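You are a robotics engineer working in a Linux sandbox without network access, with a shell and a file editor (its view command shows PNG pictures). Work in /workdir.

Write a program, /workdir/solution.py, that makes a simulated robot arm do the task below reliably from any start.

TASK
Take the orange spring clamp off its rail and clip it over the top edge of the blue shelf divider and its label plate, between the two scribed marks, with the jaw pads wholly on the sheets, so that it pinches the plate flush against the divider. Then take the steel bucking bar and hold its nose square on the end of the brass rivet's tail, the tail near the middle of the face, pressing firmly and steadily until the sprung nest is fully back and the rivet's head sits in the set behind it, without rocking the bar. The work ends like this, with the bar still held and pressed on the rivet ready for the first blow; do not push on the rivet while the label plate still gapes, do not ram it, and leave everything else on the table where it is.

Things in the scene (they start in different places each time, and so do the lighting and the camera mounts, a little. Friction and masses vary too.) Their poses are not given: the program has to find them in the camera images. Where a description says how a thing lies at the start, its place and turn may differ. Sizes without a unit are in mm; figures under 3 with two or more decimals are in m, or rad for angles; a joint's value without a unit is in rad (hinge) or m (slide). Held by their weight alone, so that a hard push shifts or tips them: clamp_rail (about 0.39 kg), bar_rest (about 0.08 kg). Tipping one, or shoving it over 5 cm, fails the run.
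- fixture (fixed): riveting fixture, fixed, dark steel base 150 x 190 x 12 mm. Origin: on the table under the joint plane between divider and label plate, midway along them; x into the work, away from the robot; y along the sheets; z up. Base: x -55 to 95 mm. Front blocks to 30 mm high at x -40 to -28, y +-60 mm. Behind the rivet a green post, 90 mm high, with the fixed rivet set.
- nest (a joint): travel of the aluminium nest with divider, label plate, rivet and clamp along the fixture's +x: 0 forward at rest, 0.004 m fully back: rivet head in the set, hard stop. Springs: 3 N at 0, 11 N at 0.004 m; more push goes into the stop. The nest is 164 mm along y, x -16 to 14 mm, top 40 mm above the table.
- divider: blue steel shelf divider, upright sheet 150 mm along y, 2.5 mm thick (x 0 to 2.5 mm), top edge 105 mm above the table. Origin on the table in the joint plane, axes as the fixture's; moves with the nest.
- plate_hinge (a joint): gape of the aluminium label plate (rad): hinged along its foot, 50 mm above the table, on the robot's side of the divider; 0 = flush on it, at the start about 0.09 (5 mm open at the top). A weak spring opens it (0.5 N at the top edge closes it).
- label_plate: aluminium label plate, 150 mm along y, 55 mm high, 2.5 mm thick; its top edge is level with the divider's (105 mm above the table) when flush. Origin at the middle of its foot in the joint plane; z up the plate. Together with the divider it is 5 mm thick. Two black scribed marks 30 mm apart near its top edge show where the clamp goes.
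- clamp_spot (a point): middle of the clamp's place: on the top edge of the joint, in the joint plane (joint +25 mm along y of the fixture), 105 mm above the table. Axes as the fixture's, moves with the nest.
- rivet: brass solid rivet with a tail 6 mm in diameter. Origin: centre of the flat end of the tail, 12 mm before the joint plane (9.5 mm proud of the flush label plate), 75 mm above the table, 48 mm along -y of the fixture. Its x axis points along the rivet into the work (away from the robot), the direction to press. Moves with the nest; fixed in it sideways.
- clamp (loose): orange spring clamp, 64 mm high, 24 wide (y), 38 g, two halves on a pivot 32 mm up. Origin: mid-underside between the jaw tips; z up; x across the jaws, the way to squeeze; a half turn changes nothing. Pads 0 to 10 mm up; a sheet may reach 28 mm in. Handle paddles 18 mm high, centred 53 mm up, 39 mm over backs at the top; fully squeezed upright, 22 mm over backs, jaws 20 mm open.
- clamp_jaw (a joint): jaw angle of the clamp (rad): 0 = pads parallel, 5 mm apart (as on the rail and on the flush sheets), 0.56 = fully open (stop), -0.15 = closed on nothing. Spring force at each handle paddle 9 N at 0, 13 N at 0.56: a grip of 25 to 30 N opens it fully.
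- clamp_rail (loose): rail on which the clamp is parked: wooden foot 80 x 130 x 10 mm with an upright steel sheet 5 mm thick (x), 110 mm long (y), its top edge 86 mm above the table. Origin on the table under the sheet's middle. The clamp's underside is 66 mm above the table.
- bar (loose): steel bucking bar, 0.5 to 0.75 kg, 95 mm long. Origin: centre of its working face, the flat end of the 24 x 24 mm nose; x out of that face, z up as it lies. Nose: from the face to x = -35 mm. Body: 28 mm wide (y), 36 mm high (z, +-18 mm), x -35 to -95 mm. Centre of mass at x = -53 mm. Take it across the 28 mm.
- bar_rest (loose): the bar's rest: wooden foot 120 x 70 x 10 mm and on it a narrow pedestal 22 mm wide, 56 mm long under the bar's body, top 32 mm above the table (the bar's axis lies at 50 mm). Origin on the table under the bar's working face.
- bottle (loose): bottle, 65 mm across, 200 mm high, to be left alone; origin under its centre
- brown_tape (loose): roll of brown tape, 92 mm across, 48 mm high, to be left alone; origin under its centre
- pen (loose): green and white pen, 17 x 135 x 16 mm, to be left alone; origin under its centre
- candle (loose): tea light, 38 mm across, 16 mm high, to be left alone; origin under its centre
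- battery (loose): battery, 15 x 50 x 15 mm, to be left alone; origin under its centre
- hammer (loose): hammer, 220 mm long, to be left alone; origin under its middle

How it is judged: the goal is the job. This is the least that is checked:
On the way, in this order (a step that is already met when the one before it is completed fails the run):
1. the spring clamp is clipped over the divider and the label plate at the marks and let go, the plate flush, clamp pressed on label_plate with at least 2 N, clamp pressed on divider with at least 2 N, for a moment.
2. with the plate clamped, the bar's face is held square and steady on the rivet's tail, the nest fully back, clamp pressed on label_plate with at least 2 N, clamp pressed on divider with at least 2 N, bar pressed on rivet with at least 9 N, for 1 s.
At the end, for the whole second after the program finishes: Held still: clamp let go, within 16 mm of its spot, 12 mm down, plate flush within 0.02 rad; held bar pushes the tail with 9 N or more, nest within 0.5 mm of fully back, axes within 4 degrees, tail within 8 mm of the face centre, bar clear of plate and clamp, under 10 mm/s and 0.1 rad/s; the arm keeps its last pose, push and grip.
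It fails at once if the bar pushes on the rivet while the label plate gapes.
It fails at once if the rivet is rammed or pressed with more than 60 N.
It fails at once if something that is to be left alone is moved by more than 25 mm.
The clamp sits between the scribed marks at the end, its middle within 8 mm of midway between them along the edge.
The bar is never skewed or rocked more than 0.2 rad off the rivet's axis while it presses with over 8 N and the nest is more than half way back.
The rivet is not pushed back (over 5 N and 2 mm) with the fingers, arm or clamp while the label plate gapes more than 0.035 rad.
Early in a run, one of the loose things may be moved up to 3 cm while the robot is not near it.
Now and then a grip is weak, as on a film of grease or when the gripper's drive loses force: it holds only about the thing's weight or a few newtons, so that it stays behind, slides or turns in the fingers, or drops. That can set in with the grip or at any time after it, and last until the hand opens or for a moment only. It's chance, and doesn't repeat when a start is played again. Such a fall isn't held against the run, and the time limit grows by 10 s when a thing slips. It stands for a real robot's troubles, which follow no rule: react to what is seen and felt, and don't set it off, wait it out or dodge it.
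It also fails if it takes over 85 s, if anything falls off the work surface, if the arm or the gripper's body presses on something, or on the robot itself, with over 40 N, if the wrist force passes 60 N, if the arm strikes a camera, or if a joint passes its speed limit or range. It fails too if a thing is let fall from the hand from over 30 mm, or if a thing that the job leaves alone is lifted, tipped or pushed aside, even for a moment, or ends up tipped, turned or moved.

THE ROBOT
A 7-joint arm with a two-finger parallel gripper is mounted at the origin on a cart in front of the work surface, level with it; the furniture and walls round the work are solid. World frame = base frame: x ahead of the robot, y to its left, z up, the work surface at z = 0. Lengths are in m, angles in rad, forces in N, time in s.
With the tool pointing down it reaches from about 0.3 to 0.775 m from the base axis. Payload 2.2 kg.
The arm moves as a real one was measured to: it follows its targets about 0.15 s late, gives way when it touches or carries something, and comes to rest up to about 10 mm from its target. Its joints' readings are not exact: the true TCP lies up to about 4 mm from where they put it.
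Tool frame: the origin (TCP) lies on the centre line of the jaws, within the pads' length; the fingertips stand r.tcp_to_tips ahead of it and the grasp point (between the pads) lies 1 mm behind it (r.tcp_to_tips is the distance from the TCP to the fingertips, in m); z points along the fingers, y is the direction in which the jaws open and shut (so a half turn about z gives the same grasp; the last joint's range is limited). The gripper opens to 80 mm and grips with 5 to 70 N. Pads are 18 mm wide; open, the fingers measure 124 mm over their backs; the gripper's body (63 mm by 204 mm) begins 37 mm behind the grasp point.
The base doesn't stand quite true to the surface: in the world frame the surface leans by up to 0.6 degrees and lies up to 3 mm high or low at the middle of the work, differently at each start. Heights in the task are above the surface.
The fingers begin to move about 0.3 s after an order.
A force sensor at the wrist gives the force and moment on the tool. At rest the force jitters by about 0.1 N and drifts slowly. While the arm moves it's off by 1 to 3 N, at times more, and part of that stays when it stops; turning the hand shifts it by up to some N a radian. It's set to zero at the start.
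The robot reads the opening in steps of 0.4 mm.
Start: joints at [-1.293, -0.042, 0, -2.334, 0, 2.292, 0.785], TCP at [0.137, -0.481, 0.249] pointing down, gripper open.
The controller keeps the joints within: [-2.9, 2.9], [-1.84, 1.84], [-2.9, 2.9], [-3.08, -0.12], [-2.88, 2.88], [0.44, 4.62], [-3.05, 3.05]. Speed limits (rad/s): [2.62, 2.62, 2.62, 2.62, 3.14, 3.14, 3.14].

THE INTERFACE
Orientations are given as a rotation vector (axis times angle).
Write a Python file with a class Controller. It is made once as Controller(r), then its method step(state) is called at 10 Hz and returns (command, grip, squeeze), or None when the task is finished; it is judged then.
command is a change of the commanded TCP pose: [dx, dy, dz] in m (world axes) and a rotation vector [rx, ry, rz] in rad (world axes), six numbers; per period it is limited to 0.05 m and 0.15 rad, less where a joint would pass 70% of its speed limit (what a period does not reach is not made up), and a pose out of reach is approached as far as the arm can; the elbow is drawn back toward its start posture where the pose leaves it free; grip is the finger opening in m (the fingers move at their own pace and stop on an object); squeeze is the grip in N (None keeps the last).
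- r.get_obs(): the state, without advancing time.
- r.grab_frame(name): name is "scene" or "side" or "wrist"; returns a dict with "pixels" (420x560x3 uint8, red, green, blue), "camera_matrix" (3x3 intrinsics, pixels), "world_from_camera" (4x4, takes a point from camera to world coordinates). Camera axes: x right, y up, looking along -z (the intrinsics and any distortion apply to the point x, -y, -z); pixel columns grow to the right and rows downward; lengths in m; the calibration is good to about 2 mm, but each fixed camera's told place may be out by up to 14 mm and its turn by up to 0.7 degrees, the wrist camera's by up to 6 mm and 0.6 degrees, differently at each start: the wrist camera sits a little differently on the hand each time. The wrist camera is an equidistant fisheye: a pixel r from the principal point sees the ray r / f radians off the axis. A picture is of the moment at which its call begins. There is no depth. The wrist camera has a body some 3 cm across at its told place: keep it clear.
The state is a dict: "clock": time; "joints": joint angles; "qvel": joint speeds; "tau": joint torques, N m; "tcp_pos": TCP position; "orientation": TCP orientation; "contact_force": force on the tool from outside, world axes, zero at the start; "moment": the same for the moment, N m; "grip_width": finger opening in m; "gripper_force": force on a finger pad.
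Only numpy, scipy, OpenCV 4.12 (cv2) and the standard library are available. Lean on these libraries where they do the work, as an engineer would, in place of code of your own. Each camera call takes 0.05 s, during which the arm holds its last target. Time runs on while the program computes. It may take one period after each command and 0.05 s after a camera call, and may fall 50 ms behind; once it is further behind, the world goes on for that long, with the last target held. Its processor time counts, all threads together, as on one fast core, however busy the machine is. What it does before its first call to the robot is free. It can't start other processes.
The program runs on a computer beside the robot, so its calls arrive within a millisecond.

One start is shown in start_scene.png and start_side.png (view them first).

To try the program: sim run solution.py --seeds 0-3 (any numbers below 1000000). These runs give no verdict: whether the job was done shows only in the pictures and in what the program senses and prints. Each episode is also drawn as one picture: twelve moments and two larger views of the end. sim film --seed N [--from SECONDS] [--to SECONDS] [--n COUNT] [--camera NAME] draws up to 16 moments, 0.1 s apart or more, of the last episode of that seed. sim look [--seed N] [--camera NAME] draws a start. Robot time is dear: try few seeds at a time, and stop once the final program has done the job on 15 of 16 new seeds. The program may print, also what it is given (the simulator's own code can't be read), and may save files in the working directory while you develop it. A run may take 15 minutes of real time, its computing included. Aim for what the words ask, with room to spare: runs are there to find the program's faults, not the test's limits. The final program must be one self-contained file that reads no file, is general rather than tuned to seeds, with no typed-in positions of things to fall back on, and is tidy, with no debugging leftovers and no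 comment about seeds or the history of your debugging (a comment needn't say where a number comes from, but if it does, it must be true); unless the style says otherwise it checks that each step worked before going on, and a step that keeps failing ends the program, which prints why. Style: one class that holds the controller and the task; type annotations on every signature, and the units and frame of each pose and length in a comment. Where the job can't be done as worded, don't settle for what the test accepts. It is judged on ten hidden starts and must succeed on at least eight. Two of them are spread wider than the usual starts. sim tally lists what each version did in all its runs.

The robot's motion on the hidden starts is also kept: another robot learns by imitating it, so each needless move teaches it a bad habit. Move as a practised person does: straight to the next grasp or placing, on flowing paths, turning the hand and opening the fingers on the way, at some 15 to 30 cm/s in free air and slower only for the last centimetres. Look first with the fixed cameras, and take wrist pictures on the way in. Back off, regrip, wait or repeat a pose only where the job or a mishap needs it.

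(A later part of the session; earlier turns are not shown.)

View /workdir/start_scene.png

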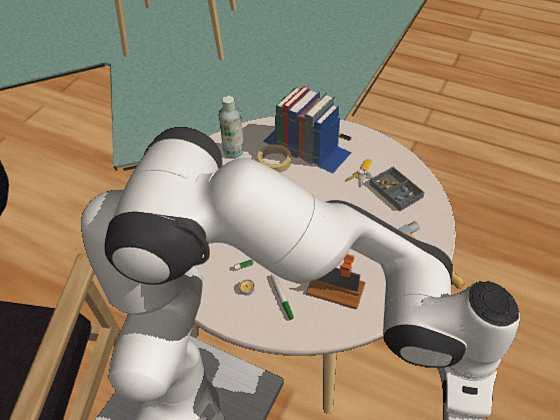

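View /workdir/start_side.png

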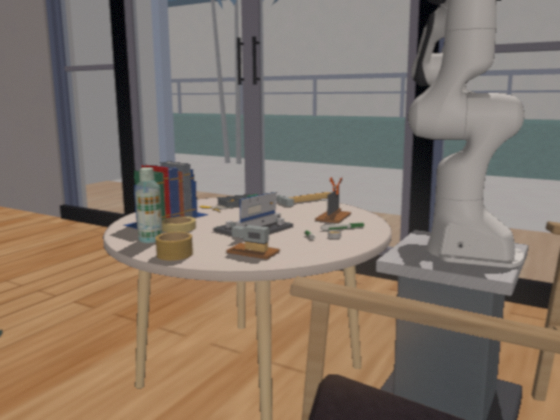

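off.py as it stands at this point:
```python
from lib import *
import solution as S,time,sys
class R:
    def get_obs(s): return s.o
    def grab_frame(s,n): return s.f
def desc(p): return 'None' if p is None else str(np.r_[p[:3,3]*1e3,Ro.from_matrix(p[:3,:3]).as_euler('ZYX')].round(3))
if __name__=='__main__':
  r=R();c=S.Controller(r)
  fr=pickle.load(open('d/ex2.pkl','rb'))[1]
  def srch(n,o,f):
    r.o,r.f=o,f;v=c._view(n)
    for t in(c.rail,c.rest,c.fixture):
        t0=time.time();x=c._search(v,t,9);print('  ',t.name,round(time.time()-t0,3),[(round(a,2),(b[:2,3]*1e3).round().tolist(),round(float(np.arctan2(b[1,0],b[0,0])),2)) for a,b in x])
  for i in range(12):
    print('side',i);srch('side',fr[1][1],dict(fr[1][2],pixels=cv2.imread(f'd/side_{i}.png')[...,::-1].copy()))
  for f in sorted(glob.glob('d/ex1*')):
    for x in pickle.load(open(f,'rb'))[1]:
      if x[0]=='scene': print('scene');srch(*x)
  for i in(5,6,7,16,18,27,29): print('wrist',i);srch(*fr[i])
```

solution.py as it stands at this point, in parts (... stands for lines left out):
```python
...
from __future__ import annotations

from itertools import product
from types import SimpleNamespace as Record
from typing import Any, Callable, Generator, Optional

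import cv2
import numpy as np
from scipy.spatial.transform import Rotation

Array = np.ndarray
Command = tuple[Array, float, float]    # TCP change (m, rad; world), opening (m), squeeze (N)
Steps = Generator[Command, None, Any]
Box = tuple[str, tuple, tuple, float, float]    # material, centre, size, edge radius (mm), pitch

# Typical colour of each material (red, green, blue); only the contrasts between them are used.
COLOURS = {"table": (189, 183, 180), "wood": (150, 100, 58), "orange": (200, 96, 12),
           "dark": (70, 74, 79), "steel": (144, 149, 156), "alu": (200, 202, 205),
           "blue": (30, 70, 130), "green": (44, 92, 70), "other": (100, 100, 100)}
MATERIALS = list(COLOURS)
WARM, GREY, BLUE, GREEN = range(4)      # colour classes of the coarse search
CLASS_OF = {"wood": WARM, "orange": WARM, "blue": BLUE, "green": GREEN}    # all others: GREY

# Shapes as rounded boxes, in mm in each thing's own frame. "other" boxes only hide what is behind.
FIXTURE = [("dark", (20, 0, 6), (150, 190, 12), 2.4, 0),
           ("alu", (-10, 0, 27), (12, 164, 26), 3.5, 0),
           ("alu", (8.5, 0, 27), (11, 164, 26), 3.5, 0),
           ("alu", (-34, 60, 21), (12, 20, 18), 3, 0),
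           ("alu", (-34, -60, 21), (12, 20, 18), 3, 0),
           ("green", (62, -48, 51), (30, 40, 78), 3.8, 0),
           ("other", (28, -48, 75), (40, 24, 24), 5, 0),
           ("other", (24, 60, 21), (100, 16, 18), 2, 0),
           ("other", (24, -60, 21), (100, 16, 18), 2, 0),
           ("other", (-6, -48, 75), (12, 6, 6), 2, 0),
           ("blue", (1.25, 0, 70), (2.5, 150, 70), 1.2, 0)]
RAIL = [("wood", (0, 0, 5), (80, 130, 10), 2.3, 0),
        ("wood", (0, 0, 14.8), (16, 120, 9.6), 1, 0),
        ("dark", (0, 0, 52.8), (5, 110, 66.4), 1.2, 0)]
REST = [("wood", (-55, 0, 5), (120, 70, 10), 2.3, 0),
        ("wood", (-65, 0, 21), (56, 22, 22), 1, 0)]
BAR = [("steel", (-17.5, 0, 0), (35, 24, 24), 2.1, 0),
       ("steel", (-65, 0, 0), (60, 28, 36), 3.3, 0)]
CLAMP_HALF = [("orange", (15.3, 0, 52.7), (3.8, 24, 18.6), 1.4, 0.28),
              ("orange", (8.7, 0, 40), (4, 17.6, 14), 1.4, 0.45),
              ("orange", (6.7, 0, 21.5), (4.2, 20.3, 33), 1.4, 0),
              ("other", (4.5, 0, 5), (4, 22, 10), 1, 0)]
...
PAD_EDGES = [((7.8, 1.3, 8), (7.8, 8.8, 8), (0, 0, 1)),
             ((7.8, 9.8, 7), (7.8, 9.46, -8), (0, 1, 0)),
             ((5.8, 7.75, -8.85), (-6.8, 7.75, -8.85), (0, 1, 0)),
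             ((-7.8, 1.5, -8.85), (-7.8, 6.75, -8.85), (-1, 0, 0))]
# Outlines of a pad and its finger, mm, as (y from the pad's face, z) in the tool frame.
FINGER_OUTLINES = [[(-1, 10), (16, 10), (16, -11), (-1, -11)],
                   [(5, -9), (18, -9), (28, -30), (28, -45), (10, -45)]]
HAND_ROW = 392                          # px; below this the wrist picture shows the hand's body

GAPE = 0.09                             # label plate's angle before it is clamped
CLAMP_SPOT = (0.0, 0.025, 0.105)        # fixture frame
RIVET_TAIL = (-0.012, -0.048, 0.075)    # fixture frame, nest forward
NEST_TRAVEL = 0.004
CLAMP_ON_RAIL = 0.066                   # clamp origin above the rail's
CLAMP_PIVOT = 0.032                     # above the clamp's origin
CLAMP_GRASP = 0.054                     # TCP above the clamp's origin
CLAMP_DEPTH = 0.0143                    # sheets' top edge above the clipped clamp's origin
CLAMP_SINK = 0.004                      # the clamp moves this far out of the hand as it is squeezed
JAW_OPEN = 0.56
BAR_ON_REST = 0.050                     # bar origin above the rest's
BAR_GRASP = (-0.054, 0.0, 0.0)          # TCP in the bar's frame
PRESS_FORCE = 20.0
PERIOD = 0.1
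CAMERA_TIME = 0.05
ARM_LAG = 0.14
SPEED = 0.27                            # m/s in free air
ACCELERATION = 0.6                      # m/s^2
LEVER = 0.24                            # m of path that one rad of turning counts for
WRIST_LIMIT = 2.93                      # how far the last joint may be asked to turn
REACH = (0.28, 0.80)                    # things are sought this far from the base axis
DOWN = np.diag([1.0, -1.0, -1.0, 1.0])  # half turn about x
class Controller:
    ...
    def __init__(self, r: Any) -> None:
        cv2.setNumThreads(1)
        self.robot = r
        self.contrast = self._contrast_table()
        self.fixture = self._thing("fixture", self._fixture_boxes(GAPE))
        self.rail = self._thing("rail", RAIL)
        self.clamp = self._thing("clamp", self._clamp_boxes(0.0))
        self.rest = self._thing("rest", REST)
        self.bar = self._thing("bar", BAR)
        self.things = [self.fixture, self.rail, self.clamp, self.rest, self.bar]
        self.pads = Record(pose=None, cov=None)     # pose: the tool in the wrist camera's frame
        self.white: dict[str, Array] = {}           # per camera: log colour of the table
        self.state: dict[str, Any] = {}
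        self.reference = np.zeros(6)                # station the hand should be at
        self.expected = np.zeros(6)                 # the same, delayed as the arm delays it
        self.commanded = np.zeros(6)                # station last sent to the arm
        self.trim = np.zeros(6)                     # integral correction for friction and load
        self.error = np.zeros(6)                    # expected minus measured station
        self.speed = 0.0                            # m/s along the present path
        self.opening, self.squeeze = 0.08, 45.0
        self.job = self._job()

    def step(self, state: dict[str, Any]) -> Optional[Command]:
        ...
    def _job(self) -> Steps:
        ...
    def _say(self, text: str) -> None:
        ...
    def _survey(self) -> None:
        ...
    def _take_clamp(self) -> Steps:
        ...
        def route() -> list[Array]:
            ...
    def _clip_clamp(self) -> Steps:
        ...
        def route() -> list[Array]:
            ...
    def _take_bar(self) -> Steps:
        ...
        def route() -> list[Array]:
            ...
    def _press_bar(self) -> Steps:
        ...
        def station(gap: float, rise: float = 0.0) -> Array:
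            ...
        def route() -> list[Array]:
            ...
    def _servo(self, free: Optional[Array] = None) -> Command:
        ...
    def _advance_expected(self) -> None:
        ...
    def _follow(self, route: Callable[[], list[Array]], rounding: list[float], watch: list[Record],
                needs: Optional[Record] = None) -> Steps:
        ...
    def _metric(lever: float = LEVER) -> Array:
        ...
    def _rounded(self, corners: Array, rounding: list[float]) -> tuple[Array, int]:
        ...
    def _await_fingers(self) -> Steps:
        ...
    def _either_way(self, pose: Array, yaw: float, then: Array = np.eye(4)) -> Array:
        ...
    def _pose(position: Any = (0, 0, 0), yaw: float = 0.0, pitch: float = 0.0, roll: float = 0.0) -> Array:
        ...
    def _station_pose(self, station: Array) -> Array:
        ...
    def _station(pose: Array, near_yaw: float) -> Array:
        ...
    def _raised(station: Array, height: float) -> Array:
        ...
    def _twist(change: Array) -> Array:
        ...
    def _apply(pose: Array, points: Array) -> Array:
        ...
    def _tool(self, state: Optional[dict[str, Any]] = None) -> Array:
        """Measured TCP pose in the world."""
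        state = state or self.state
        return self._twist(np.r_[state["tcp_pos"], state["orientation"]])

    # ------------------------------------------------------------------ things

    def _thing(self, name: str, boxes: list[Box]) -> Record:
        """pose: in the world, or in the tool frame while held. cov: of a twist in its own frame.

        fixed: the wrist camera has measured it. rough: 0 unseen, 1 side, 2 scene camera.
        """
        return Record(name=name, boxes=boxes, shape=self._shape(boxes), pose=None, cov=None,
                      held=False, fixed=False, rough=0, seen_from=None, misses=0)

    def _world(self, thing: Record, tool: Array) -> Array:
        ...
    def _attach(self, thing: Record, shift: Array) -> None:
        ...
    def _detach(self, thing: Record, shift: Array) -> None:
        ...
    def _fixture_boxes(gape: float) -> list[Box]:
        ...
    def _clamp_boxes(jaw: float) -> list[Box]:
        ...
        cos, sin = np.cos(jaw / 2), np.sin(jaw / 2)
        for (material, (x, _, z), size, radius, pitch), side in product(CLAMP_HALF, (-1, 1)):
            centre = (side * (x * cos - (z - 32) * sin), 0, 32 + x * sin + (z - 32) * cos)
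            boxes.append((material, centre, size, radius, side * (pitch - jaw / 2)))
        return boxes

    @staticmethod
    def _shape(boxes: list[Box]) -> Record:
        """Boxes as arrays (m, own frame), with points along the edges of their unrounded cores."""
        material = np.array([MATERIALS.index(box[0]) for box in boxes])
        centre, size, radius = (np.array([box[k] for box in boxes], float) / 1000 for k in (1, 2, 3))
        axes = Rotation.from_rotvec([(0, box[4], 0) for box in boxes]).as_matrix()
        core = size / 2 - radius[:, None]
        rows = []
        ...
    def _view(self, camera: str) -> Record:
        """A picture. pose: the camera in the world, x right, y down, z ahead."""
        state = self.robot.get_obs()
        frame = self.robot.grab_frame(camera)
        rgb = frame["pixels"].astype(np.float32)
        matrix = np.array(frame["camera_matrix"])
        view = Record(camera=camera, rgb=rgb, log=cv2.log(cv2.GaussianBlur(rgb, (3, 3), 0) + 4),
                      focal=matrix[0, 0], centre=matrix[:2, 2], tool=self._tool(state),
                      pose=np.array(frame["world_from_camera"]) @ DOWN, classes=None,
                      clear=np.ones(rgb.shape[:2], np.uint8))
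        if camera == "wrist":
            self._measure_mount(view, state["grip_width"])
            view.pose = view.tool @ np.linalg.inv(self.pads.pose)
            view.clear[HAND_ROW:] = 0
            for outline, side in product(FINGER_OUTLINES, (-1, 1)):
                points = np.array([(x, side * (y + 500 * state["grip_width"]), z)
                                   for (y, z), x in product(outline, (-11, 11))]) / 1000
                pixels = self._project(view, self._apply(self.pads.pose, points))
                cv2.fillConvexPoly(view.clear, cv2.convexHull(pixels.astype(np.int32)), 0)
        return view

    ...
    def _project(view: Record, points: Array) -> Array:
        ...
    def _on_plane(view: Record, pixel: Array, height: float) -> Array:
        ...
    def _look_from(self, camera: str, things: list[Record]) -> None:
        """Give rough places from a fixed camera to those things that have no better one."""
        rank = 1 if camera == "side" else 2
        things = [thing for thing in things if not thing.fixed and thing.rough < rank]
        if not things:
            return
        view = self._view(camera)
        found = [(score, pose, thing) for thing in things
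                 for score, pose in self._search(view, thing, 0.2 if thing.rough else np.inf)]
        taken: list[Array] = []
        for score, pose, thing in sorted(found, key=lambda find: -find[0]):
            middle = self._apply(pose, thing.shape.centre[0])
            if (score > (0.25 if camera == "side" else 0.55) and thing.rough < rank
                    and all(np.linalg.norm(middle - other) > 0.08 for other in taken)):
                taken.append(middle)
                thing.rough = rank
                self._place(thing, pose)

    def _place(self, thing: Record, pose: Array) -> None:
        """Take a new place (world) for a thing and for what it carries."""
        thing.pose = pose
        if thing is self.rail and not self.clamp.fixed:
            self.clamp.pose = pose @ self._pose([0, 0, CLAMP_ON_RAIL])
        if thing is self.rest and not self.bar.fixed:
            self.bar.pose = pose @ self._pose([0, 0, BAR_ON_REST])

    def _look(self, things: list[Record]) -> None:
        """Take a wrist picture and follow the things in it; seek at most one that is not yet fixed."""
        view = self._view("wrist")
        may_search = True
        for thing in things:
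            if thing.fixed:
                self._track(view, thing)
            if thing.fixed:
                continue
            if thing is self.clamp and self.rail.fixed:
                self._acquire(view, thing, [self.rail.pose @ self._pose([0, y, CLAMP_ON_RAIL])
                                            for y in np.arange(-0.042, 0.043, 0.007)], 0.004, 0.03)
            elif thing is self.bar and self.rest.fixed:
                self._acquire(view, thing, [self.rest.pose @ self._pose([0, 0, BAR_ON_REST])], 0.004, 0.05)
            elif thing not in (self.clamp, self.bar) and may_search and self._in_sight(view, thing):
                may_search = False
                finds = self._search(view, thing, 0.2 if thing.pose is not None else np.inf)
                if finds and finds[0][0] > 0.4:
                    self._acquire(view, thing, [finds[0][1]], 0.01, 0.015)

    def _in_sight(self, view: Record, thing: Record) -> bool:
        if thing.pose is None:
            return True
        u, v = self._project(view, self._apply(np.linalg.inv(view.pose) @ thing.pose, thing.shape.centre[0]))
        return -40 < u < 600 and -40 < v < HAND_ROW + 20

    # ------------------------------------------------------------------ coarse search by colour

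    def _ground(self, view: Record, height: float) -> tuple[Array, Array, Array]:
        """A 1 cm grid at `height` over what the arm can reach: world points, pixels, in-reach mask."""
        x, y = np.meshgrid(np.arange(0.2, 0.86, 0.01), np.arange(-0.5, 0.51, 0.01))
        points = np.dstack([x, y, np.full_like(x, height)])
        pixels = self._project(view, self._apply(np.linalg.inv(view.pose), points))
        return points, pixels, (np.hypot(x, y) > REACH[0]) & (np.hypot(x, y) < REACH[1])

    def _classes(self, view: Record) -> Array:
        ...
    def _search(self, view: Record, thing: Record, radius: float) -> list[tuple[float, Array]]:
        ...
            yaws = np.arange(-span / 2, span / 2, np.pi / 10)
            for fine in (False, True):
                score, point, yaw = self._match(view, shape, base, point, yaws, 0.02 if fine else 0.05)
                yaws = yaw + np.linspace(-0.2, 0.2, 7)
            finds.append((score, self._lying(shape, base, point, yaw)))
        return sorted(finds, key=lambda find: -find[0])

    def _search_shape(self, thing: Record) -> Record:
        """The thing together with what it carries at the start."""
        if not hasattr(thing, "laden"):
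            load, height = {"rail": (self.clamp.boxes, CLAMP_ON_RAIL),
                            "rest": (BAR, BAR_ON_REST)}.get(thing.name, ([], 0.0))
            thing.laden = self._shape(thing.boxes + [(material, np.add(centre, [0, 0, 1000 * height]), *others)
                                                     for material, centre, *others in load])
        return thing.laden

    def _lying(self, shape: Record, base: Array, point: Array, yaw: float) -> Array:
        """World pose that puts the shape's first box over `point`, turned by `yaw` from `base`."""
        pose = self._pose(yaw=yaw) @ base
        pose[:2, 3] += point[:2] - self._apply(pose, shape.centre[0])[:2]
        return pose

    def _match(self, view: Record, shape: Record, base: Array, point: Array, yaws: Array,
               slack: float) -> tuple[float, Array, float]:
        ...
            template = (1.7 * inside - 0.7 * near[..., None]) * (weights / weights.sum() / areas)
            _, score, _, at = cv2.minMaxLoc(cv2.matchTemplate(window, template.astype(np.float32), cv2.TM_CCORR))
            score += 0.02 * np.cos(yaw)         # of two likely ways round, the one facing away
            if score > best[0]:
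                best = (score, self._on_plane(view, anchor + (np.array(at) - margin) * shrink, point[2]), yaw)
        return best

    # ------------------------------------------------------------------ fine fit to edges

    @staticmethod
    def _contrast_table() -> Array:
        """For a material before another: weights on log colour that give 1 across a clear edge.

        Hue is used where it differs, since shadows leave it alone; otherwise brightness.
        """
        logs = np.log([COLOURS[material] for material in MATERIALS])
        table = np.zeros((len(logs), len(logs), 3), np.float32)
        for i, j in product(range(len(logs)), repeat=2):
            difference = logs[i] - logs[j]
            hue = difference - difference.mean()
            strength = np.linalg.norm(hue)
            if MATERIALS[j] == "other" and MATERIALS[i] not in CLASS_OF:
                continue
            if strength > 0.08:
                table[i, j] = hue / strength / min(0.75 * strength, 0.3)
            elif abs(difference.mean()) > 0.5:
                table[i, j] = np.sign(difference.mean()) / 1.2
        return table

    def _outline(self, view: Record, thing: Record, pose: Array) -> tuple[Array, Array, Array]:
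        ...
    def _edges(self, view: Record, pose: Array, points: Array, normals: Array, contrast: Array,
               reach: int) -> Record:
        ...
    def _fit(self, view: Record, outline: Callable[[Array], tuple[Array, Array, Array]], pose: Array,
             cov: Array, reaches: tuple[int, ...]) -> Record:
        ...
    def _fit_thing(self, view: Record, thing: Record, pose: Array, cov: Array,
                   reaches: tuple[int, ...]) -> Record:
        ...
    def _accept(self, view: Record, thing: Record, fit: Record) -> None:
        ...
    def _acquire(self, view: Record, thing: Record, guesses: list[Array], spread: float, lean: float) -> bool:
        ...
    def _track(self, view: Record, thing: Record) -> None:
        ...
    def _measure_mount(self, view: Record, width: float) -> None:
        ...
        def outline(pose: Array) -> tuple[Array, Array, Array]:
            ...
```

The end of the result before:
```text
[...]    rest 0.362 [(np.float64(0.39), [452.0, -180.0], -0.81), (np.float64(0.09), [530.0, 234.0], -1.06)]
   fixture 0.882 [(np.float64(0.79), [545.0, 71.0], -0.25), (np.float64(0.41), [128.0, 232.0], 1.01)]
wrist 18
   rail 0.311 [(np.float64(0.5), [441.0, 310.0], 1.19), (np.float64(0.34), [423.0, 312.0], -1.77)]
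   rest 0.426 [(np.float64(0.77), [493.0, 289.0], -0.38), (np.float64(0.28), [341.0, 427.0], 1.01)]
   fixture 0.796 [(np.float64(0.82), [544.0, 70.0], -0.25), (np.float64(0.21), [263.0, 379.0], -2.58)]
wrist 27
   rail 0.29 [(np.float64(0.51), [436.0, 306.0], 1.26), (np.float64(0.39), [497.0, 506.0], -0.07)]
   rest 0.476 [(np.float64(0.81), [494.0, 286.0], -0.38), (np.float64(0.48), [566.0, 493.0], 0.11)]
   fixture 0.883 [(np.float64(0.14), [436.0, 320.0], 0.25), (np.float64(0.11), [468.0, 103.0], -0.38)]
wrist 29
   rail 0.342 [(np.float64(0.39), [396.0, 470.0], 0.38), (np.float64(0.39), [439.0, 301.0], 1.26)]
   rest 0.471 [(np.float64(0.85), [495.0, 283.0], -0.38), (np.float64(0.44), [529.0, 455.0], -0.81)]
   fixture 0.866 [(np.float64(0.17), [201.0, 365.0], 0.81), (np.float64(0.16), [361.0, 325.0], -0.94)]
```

```bash
cd /workdir; cat > edit.py <<'E'
def sub(a,b,new,f='solution.py'):
    s=open(f).read();i=s.index(a);j=s.index(b,i) if b else len(s);open(f,'w').write(s[:i]+new+s[j:])
def rep(a,new,f='solution.py'):
    s=open(f).read();assert s.count(a)==1,(s.count(a),a);open(f,'w').write(s.replace(a,new))
E
python3 - <<'E'
from edit import *
sub("    def _ground(","    def _search_shape(",'''    def _plan(self, view: Record) -> Record:
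        """The picture laid out on a 1 cm world grid just above the table, as tints; notes the table's colour."""
        if view.plan is None:
            x, y = np.meshgrid(np.arange(0.2, 0.86, 0.01), np.arange(-0.5, 0.51, 0.01))
            points = np.dstack([x, y, np.full_like(x, 0.01)])
            pixels = self._project(view, self._apply(np.linalg.inv(view.pose), points))
            seen = cv2.remap(view.clear, pixels, None, cv2.INTER_NEAREST) > 0
            reachable = (np.hypot(x, y) > REACH[0]) & (np.hypot(x, y) < REACH[1])
            log = cv2.remap(view.log, pixels, None, cv2.INTER_LINEAR)
            warmth = log[..., 0] - log[..., 2]
            pale = log[seen & reachable & (warmth > 0.0) & (warmth < 0.28)]
            if len(pale) > 150:
                self.white[view.camera] = np.median(pale[pale[:, 1] >= np.median(pale[:, 1])], axis=0)
            tints = self._tints(log - self.white[view.camera], view) * seen[..., None]
            table = seen & (np.abs(tints[..., 0]) < 0.25) & (np.abs(tints[..., 1]) < 0.15)
            view.plan = Record(points=points, tints=tints, seen=seen, table=table, reachable=reachable)
        return view.plan

    @staticmethod
    def _tints(log: Array, view: Record) -> Array:
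        """Warmth, redness and brightness from log colours relative to the table's."""
        red, green, blue = np.moveaxis(log, -1, 0)
        brightness = (red + green + blue) * (0.07 if view.camera == "wrist" else 0.2)
        return np.stack([np.tanh((red - blue) * 4), np.clip((red - green) * 2.5, -1, 2), brightness],
                        axis=-1).astype(np.float32)

    def _search(self, view: Record, thing: Record, radius: float) -> list[tuple[float, Array]]:
        """Places (correlation, world pose) where the colours match the thing, best first."""
        shape, base, plan = self._search_shape(thing), np.eye(4), self._plan(view)
        warm = MATERIALS[shape.material[0]] in ("wood", "orange")
        like = np.clip(plan.tints[..., 1] * 2 if warm else plan.tints[..., 0] * -3, 0, 1)
        width = 200 * shape.half[0, :2].mean()          # grid cells
        blobs = cv2.GaussianBlur(like, (0, 0), width / 3) - cv2.GaussianBlur(like, (0, 0), width / 1.5)
        table, seen = (cv2.blur(mask.astype(np.float32), (int(width) + 12,) * 2) for mask in (plan.table, plan.seen))
        peaks = plan.reachable & (table > 0.4 * seen) & (blobs > 0.05) & (blobs == cv2.dilate(blobs, np.ones((9, 9))))
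        if thing.pose is not None:
            peaks &= np.linalg.norm(plan.points - self._apply(thing.pose, shape.centre[0]), axis=2) < radius
        span = np.pi if thing is self.rail else 2 * np.pi
        finds = []
        for point in plan.points[peaks][np.argsort(-blobs[peaks])[:2 if view.camera == "wrist" else 3]]:
            score, point, yaw = self._match(view, shape, base, point, np.arange(-span / 2, span / 2, np.pi / 8), 0.04)
            if score > 0.3:
                score, point, yaw = self._match(view, shape, base, point, yaw + np.linspace(-0.3, 0.3, 9), 0.016)
                finds.append((score, self._lying(shape, base, point, np.array([yaw]))[0]))
        return sorted(finds, key=lambda find: -find[0])

''')
sub("    def _lying(","    # ------------------------------------------------------------------ fine",'''    def _lying(self, shape: Record, base: Array, point: Array, yaws: Array) -> Array:
        """World poses that put the shape's first box over `point`, turned by `yaws` from `base`."""
        poses = np.tile(base, (len(yaws), 1, 1))
        poses[:, :3] = Rotation.from_rotvec(np.outer(yaws, [0, 0, 1])).as_matrix() @ base[:3]
        poses[:, :2, 3] += point[:2] - poses[:, :2] @ np.r_[shape.centre[0], 1]
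        return poses

    def _match(self, view: Record, shape: Record, base: Array, point: Array, yaws: Array,
               slack: float) -> tuple[float, Array, float]:
        """Best correlation, world point and yaw of the shape, drawn and slid up to `slack` m about."""
        camera = np.linalg.inv(view.pose)
        middle = self._apply(camera, point)
        anchor = self._project(view, middle)
        cell = max(0.004, np.ptp(shape.corners, axis=(0, 1)).max() / 32)       # m per template pixel
        shrink = view.focal / np.linalg.norm(middle) * cell
        poses = camera @ self._lying(shape, base, point, yaws)
        corners = shape.corners @ poses[:, None, :3, :3].swapaxes(2, 3) + poses[:, None, None, :3, 3]
        outlines = (self._project(view, corners) - anchor) / shrink
        low = np.floor(outlines.min((0, 1, 2))) - 3
        width, height = (np.ceil(outlines.max((0, 1, 2))) + 4 - low).astype(int)
        if width * height > 8000:
            return 0.0, point, 0.0
        drawn = np.zeros((len(yaws), height, width), np.uint8)
        order = np.argsort(self._apply(base, shape.centre)[:, 2])
        for canvas, outline in zip(drawn, ((outlines - low) * 16).astype(np.int32)):
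            for i in order:
                cv2.fillConvexPoly(canvas, cv2.convexHull(outline[i]), int(shape.material[i]), shift=4)
        masks = (cv2.dilate(drawn.reshape(-1, width), np.ones((7, 7))) > 0).reshape(len(yaws), -1).astype(np.float32)
        logs = np.log(np.add(list(COLOURS.values()), 4))
        templates = self._tints(logs - logs[0], view).T[:, drawn.reshape(len(yaws), -1)]     # tint, yaw, pixel
        counts = masks.sum(1, keepdims=True)
        templates = (templates - templates.sum(2, keepdims=True) / counts) * masks

        margin = round(slack / cell)
        warp = np.c_[np.eye(2) * shrink, anchor + (low - margin) * shrink]
        log, clear = (cv2.warpAffine(image, warp, (width + 2 * margin, height + 2 * margin),
                                     flags=cv2.INTER_LINEAR | cv2.WARP_INVERSE_MAP) for image in (view.log, view.clear))
        tints = np.moveaxis(self._tints(log - self.white[view.camera], view) * clear[..., None], 2, 0)
        stride = 2 if margin > 4 else 1
        windows = sliding_window_view(np.concatenate([tints, [np.sum(tints ** 2, 0)]]), (height, width), (1, 2))
        windows = windows[:, ::stride, ::stride].reshape(4, -1, height * width).swapaxes(1, 2)
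        sums = masks @ windows
        spread = (sums[3] - np.sum(sums[:3] ** 2, 0) / counts + 0.02 * counts) * np.sum(templates ** 2, (0, 2))[:, None]
        scores = np.sum(templates @ windows[:3], 0) / np.sqrt(spread)
        scores += 0.02 * np.cos(yaws)[:, None]      # of two likely ways round, the one facing away
        side = 2 * margin // stride + 1
        turn, row, column = np.unravel_index(scores.argmax(), (len(yaws), side, side))
        pixel = anchor + (np.array([column, row]) * stride - margin) * shrink
        return float(scores.max()), self._on_plane(view, pixel, point[2]), yaws[turn]

''')
sub("WARM, GREY","\n# Shapes","")
rep('MATERIALS[i] not in CLASS_OF','np.ptp(logs[i]) < 0.3')
rep("classes=None","plan=None")
rep("from scipy","from numpy.lib.stride_tricks import sliding_window_view\nfrom scipy")
rep('''        self.white: dict[str, Array] = {}           # per camera: log colour of the table''','''        self.white = dict.fromkeys(("scene", "side", "wrist"), np.log(COLOURS["table"]))     # table's log colour''')
rep("(round(a,2)","(round(float(a),2)","off.py")
E
export OMP_NUM_THREADS=1; python3 off.py
```

```text
side 0
   rail 0.358 [(0.53, [387.0, -75.0], 0.39), (0.42, [403.0, 318.0], -1.27), (0.4, [196.0, 384.0], -1.09)]
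   rest 0.054 [(0.83, [465.0, 318.0], -0.39), (0.66, [405.0, -128.0], -1.18), (0.62, [742.0, 307.0], -0.71)]
   fixture 0.041 [(0.48, [518.0, 125.0], -0.07)]
side 1
   rail 0.047 [(0.71, [557.0, -147.0], 0.07), (0.45, [511.0, 212.0], -0.95)]
   rest 0.039 [(0.84, [557.0, 240.0], 0.0), (0.74, [564.0, -182.0], -1.4), (0.39, [683.0, 325.0], -0.71)]
   fixture 0.01 []
side 2
   rail 0.055 [(0.63, [424.0, -57.0], 0.32), (0.42, [453.0, 275.0], -1.01), (0.36, [190.0, 395.0], -1.01)]
   rest 0.043 [(0.83, [499.0, 269.0], -0.39), (0.67, [260.0, 534.0], 0.71), (0.61, [444.0, -114.0], -1.33)]
   fixture 0.009 []
side 3
   rail 0.054 [(0.75, [475.0, -243.0], -0.86), (0.51, [360.0, 235.0], -1.25), (0.46, [441.0, 500.0], -1.03)]
   rest 0.039 [(0.82, [409.0, 232.0], -0.3), (0.7, [440.0, 527.0], 0.32), (0.66, [442.0, -295.0], -2.06)]
   fixture 0.014 [(0.55, [581.0, 15.0], 0.07)]
side 4
   rail 0.055 [(0.57, [426.0, -36.0], -0.56), (0.38, [378.0, 203.0], -1.18), (0.37, [199.0, 450.0], -0.79)]
   rest 0.04 [(0.68, [409.0, 191.0], -0.32), (0.64, [246.0, 505.0], 0.56), (0.59, [425.0, -115.0], -1.18)]
   fixture 0.001 []
side 5
   rail 0.045 [(0.72, [538.0, 219.0], 0.07), (0.43, [401.0, -123.0], 0.54)]
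   rest 0.04 [(0.66, [442.0, -126.0], -0.32), (0.64, [531.0, 269.0], 1.5), (0.34, [624.0, 292.0], -0.94)]
   fixture 0.032 [(0.31, [168.0, -477.0], 0.07)]
side 6
   rail 0.053 [(0.77, [445.0, 323.0], 0.07), (0.46, [438.0, -298.0], -1.18), (0.34, [747.0, 208.0], -0.79)]
   rest 0.041 [(0.83, [486.0, -296.0], -0.32), (0.68, [433.0, 264.0], -1.65), (0.53, [780.0, 230.0], -0.79)]
   fixture 0.019 []
side 7
   rail 0.053 [(0.58, [431.0, -184.0], -0.07), (0.44, [452.0, 347.0], -1.72), (0.34, [568.0, -284.0], 0.39)]
   rest 0.04 [(0.82, [501.0, 346.0], -0.24), (0.69, [572.0, -320.0], -1.33), (0.6, [423.0, -238.0], -1.72)]
   fixture 0.033 [(0.44, [538.0, 20.0], -0.15)]
side 8
   rail 0.048 [(0.75, [486.0, 177.0], -0.15), (0.45, [428.0, -257.0], -1.18)]
   rest 0.044 [(0.83, [473.0, -257.0], -0.32), (0.7, [367.0, 524.0], 0.54), (0.69, [488.0, 225.0], 1.33)]
   fixture 0.018 []
side 9
   rail 0.045 [(0.7, [503.0, 225.0], -0.09), (0.44, [452.0, -153.0], 0.56)]
   rest 0.039 [(0.79, [500.0, -185.0], -0.71), (0.65, [492.0, 151.0], -1.65), (0.58, [543.0, -457.0], -1.03)]
   fixture 0.026 []
side 10
   rail 0.055 [(0.58, [414.0, -51.0], 0.17), (0.37, [374.0, 237.0], -1.25), (0.36, [729.0, 272.0], -0.32)]
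   rest 0.046 [(0.82, [423.0, 234.0], -0.32), (0.61, [422.0, -106.0], -1.42), (0.55, [713.0, 250.0], -0.86)]
   fixture 0.01 []
side 11
   rail 0.053 [(0.75, [464.0, 180.0], -1.03), (0.45, [257.0, 483.0], -0.95), (0.4, [437.0, -141.0], 0.39)]
   rest 0.042 [(0.8, [493.0, -163.0], -0.49), (0.73, [518.0, 234.0], 0.62), (0.66, [240.0, 487.0], 0.71)]
   fixture 0.001 []
scene
   rail 0.021 []
   rest 0.031 [(0.62, [241.0, -207.0], -1.1)]
   fixture 0.024 []
scene
   rail 0.06 [(0.51, [562.0, -139.0], 0.0), (0.49, [521.0, 230.0], -1.57), (0.34, [634.0, -338.0], -0.47)]
   rest 0.049 [(0.84, [570.0, 233.0], 0.0), (0.71, [557.0, -196.0], -1.57), (0.6, [241.0, -207.0], -1.1)]
   fixture 0.01 []
scene
   rail 0.057 [(0.79, [561.0, -148.0], 0.0), (0.5, [519.0, 234.0], -1.42), (0.44, [157.0, -197.0], -1.1)]
   rest 0.049 [(0.88, [569.0, 236.0], 0.0), (0.71, [557.0, -196.0], -1.57), (0.62, [241.0, -207.0], -1.1)]
   fixture 0.018 [(0.42, [644.0, 82.0], -2.99)]
scene
   rail 0.055 [(0.79, [561.0, -148.0], 0.0), (0.52, [519.0, 234.0], -1.42), (0.34, [634.0, -338.0], -0.47)]
   rest 0.051 [(0.87, [569.0, 236.0], 0.0), (0.71, [557.0, -196.0], -1.57), (0.62, [241.0, -207.0], -1.1)]
   fixture 0.028 [(0.6, [598.0, 71.0], 0.23)]
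scene
   rail 0.032 [(0.64, [414.0, -144.0], 0.47)]
   rest 0.027 [(0.68, [439.0, -194.0], -1.1)]
   fixture 0.001 []
scene
   rail 0.059 [(0.75, [412.0, -141.0], 0.47), (0.53, [455.0, 309.0], 1.25), (0.34, [621.0, -350.0], -0.54)]
   rest 0.05 [(0.89, [501.0, 292.0], -0.32), (0.65, [439.0, -194.0], -1.1), (0.55, [648.0, -311.0], 1.03)]
   fixture 0.029 [(0.5, [545.0, 74.0], -0.24)]
scene
   rail 0.055 [(0.76, [412.0, -140.0], 0.47), (0.51, [453.0, 313.0], 1.25), (0.37, [659.0, 399.0], 0.54)]
   rest 0.047 [(0.83, [501.0, 292.0], -0.32), (0.65, [734.0, 406.0], 0.39), (0.64, [438.0, -191.0], -1.1)]
   fixture 0.017 [(0.63, [545.0, 74.0], -0.24)]
scene
   rail 0.056 [(0.75, [412.0, -141.0], 0.47), (0.49, [455.0, 309.0], 1.25), (0.34, [621.0, -350.0], -0.54)]
   rest 0.048 [(0.86, [501.0, 292.0], -0.32), (0.65, [438.0, -191.0], -1.1), (0.55, [648.0, -311.0], 1.03)]
   fixture 0.018 [(0.66, [545.0, 74.0], -0.24)]
wrist 5
   rail 0.021 [(0.76, [416.0, -137.0], 0.54)]
   rest 0.034 [(0.74, [447.0, -199.0], -1.1), (0.6, [345.0, -328.0], 2.67)]
   fixture 0.029 [(0.49, [144.0, -216.0], 0.0)]
wrist 6
   rail 0.032 [(0.76, [419.0, -141.0], 0.47)]
   rest 0.035 [(0.6, [393.0, -104.0], 2.11), (0.49, [487.0, -66.0], -1.48)]
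   fixture 0.03 [(0.4, [177.0, -124.0], -0.47)]
wrist 7
   rail 0.019 [(0.76, [417.0, -145.0], 0.47)]
   rest 0.016 [(0.39, [438.0, -196.0], -1.18)]
   fixture 0.02 [(0.45, [576.0, 74.0], -1.81)]
wrist 16
   rail 0.03 [(0.38, [439.0, -99.0], -0.94)]
   rest 0.029 [(0.53, [453.0, -179.0], -0.79)]
   fixture 0.033 [(0.7, [545.0, 74.0], -0.24)]
wrist 18
   rail 0.022 [(0.49, [450.0, 308.0], 1.25)]
   rest 0.027 [(0.86, [493.0, 284.0], -0.39)]
   fixture 0.03 [(0.77, [543.0, 70.0], -0.24)]
wrist 27
   rail 0.043 [(0.45, [436.0, 307.0], 1.18), (0.32, [153.0, 201.0], -1.65)]
   rest 0.035 [(0.87, [493.0, 285.0], -0.39), (0.52, [149.0, 234.0], 0.32)]
   fixture 0.023 []
wrist 29
   rail 0.02 [(0.4, [456.0, 259.0], -0.24)]
   rest 0.016 [(0.85, [496.0, 282.0], -0.39)]
   fixture 0.032 [(0.27, [543.0, 43.0], 2.97)]
```

```bash
cd /workdir; python3 - <<'E'
from edit import *
sub("        found = [(score, pose, thing)","    def _place(",'''        for thing in things:
            score, pose = self._search(view, thing, 0.2 if thing.rough else np.inf)
            if score > (0.45 if camera == "side" else thing.sure):
                thing.rough = rank
                self._place(thing, pose)

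''')
sub("                finds = self._search(view, thing, 0.2","    def _in_sight",'''                score, pose = self._search(view, thing, 0.2 if thing.pose is not None else np.inf)
                if score > 0.45:
                    self._acquire(view, thing, [pose], 0.01, 0.015)

''')
rep('''-> list[tuple[float, Array]]:
        """Places (correlation, world pose) where the colours match the thing, best first."""''','''-> tuple[float, Optional[Array]]:
        """Correlation and world pose of the best colour match within `radius` of the thing's last place."""''')
sub("        span = np.pi if thing is self.rail","    def _search_shape",'''        for other in (self.rail, self.rest, self.fixture):
            if other is not thing and (other.fixed or other.rough == view.rank):
                peaks &= np.linalg.norm(plan.points - self._apply(other.pose, other.shape.centre[0]), axis=2) > 0.09
        span = np.pi if thing is self.rail else 2 * np.pi
        best = (0.0, None)
        for point in plan.points[peaks][np.argsort(-blobs[peaks])[:2 if view.camera == "wrist" else 3]]:
            score, point, yaw = self._match(view, shape, base, point, np.arange(-span / 2, span / 2, np.pi / 8),
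                                            max(0.04, 0.0035 * width))
            if score > 0.3:
                score, point, yaw = self._match(view, shape, base, point, yaw + np.linspace(-0.3, 0.3, 9), 0.016)
            if score > best[0] and REACH[0] < np.hypot(*point[:2]) < REACH[1]:
                best = (score, self._lying(shape, base, point, np.array([yaw]))[0])
        return best

''')
rep('view = Record(camera=camera,','view = Record(camera=camera, rank=CAMERAS.index(camera) + 1,')
rep('''rank = 1 if camera == "side" else 2''','rank = CAMERAS.index(camera) + 1')
rep('''HAND_ROW = 392 ''','''CAMERAS = ("side", "scene", "wrist")      # from the least exact to the most
HAND_ROW = 392 ''')
rep('dict.fromkeys(("scene", "side", "wrist"),','dict.fromkeys(CAMERAS,')
rep('_fixture_boxes(GAPE))','_fixture_boxes(GAPE), 0.55)');rep('"rail", RAIL)','"rail", RAIL, 0.6)');rep('"rest", REST)','"rest", REST, 0.76)')
rep('boxes: list[Box]) -> Record:\n        """pose','boxes: list[Box], sure: float = 0.6) -> Record:\n        """pose')
rep('held=False, fixed=False,','sure=sure, held=False, fixed=False,')
E
cat > go.sh <<'E'
#!/bin/bash
cat solution.py tail.py > dbg.py; sim run dbg.py --seeds $1 | tee -a runs.txt
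E
chmod +x go.sh; ./go.sh 0-1
```

```text
seed 0: ran (23.29 s, 0.09 s of it while the program computed)
  peaks (forces smoothed over 0.04 s; joint_speed as a share of its limit): {'wrist_N': 20.0, 'joint_speed': 0.41}
  printed:
     22.0 s  done
    log d/r16661_1546.pkl
seed 1: ran (6.51 s, 0.11 s of it while the program computed)
  peaks (forces smoothed over 0.04 s; joint_speed as a share of its limit): {'wrist_N': 2.2, 'joint_speed': 0.35}
  printed:
    Traceback (most recent call last):
      File "/workdir/dbg.py", line 816, in step
        try: o = super().step(st)
                 ~~~~~~~~~~~~^^^^
      File "/workdir/dbg.py", line 119, in step
        return next(self.job, None)
      File "/workdir/dbg.py", line 131, in _job
        yield from self._clip_clamp()
      File "/workdir/dbg.py", line 179, in _clip_clamp
        yield from self._follow(route, [0.04, 0.03], [self.clamp, self.fixture, self.rest],
      File "/workdir/dbg.py", line 254, in _follow
        corners = np.array([self.reference, *route()])
                                             ~~~~~^^
      File "/workdir/dbg.py", line 174, in route
        goal = self._either_way(self.fixture.pose @ seat, yaw[0], np.linalg.inv(self.clamp.pose))
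                                ~~~~~~~~~~~~~~~~~~^~~~~~
    ValueError: matmul: Input operand 0 does not have enough dimensions (has 0, gufunc core with signature (n?,k),(k,m?)->(n?,m?) requires 1)
    
    log d/r16607_1545.pkl
seed 0 drawn, picture: /workdir/pics/film_6_0.png
seed 1 drawn, picture: /workdir/pics/film_6_1.png
2 run
```

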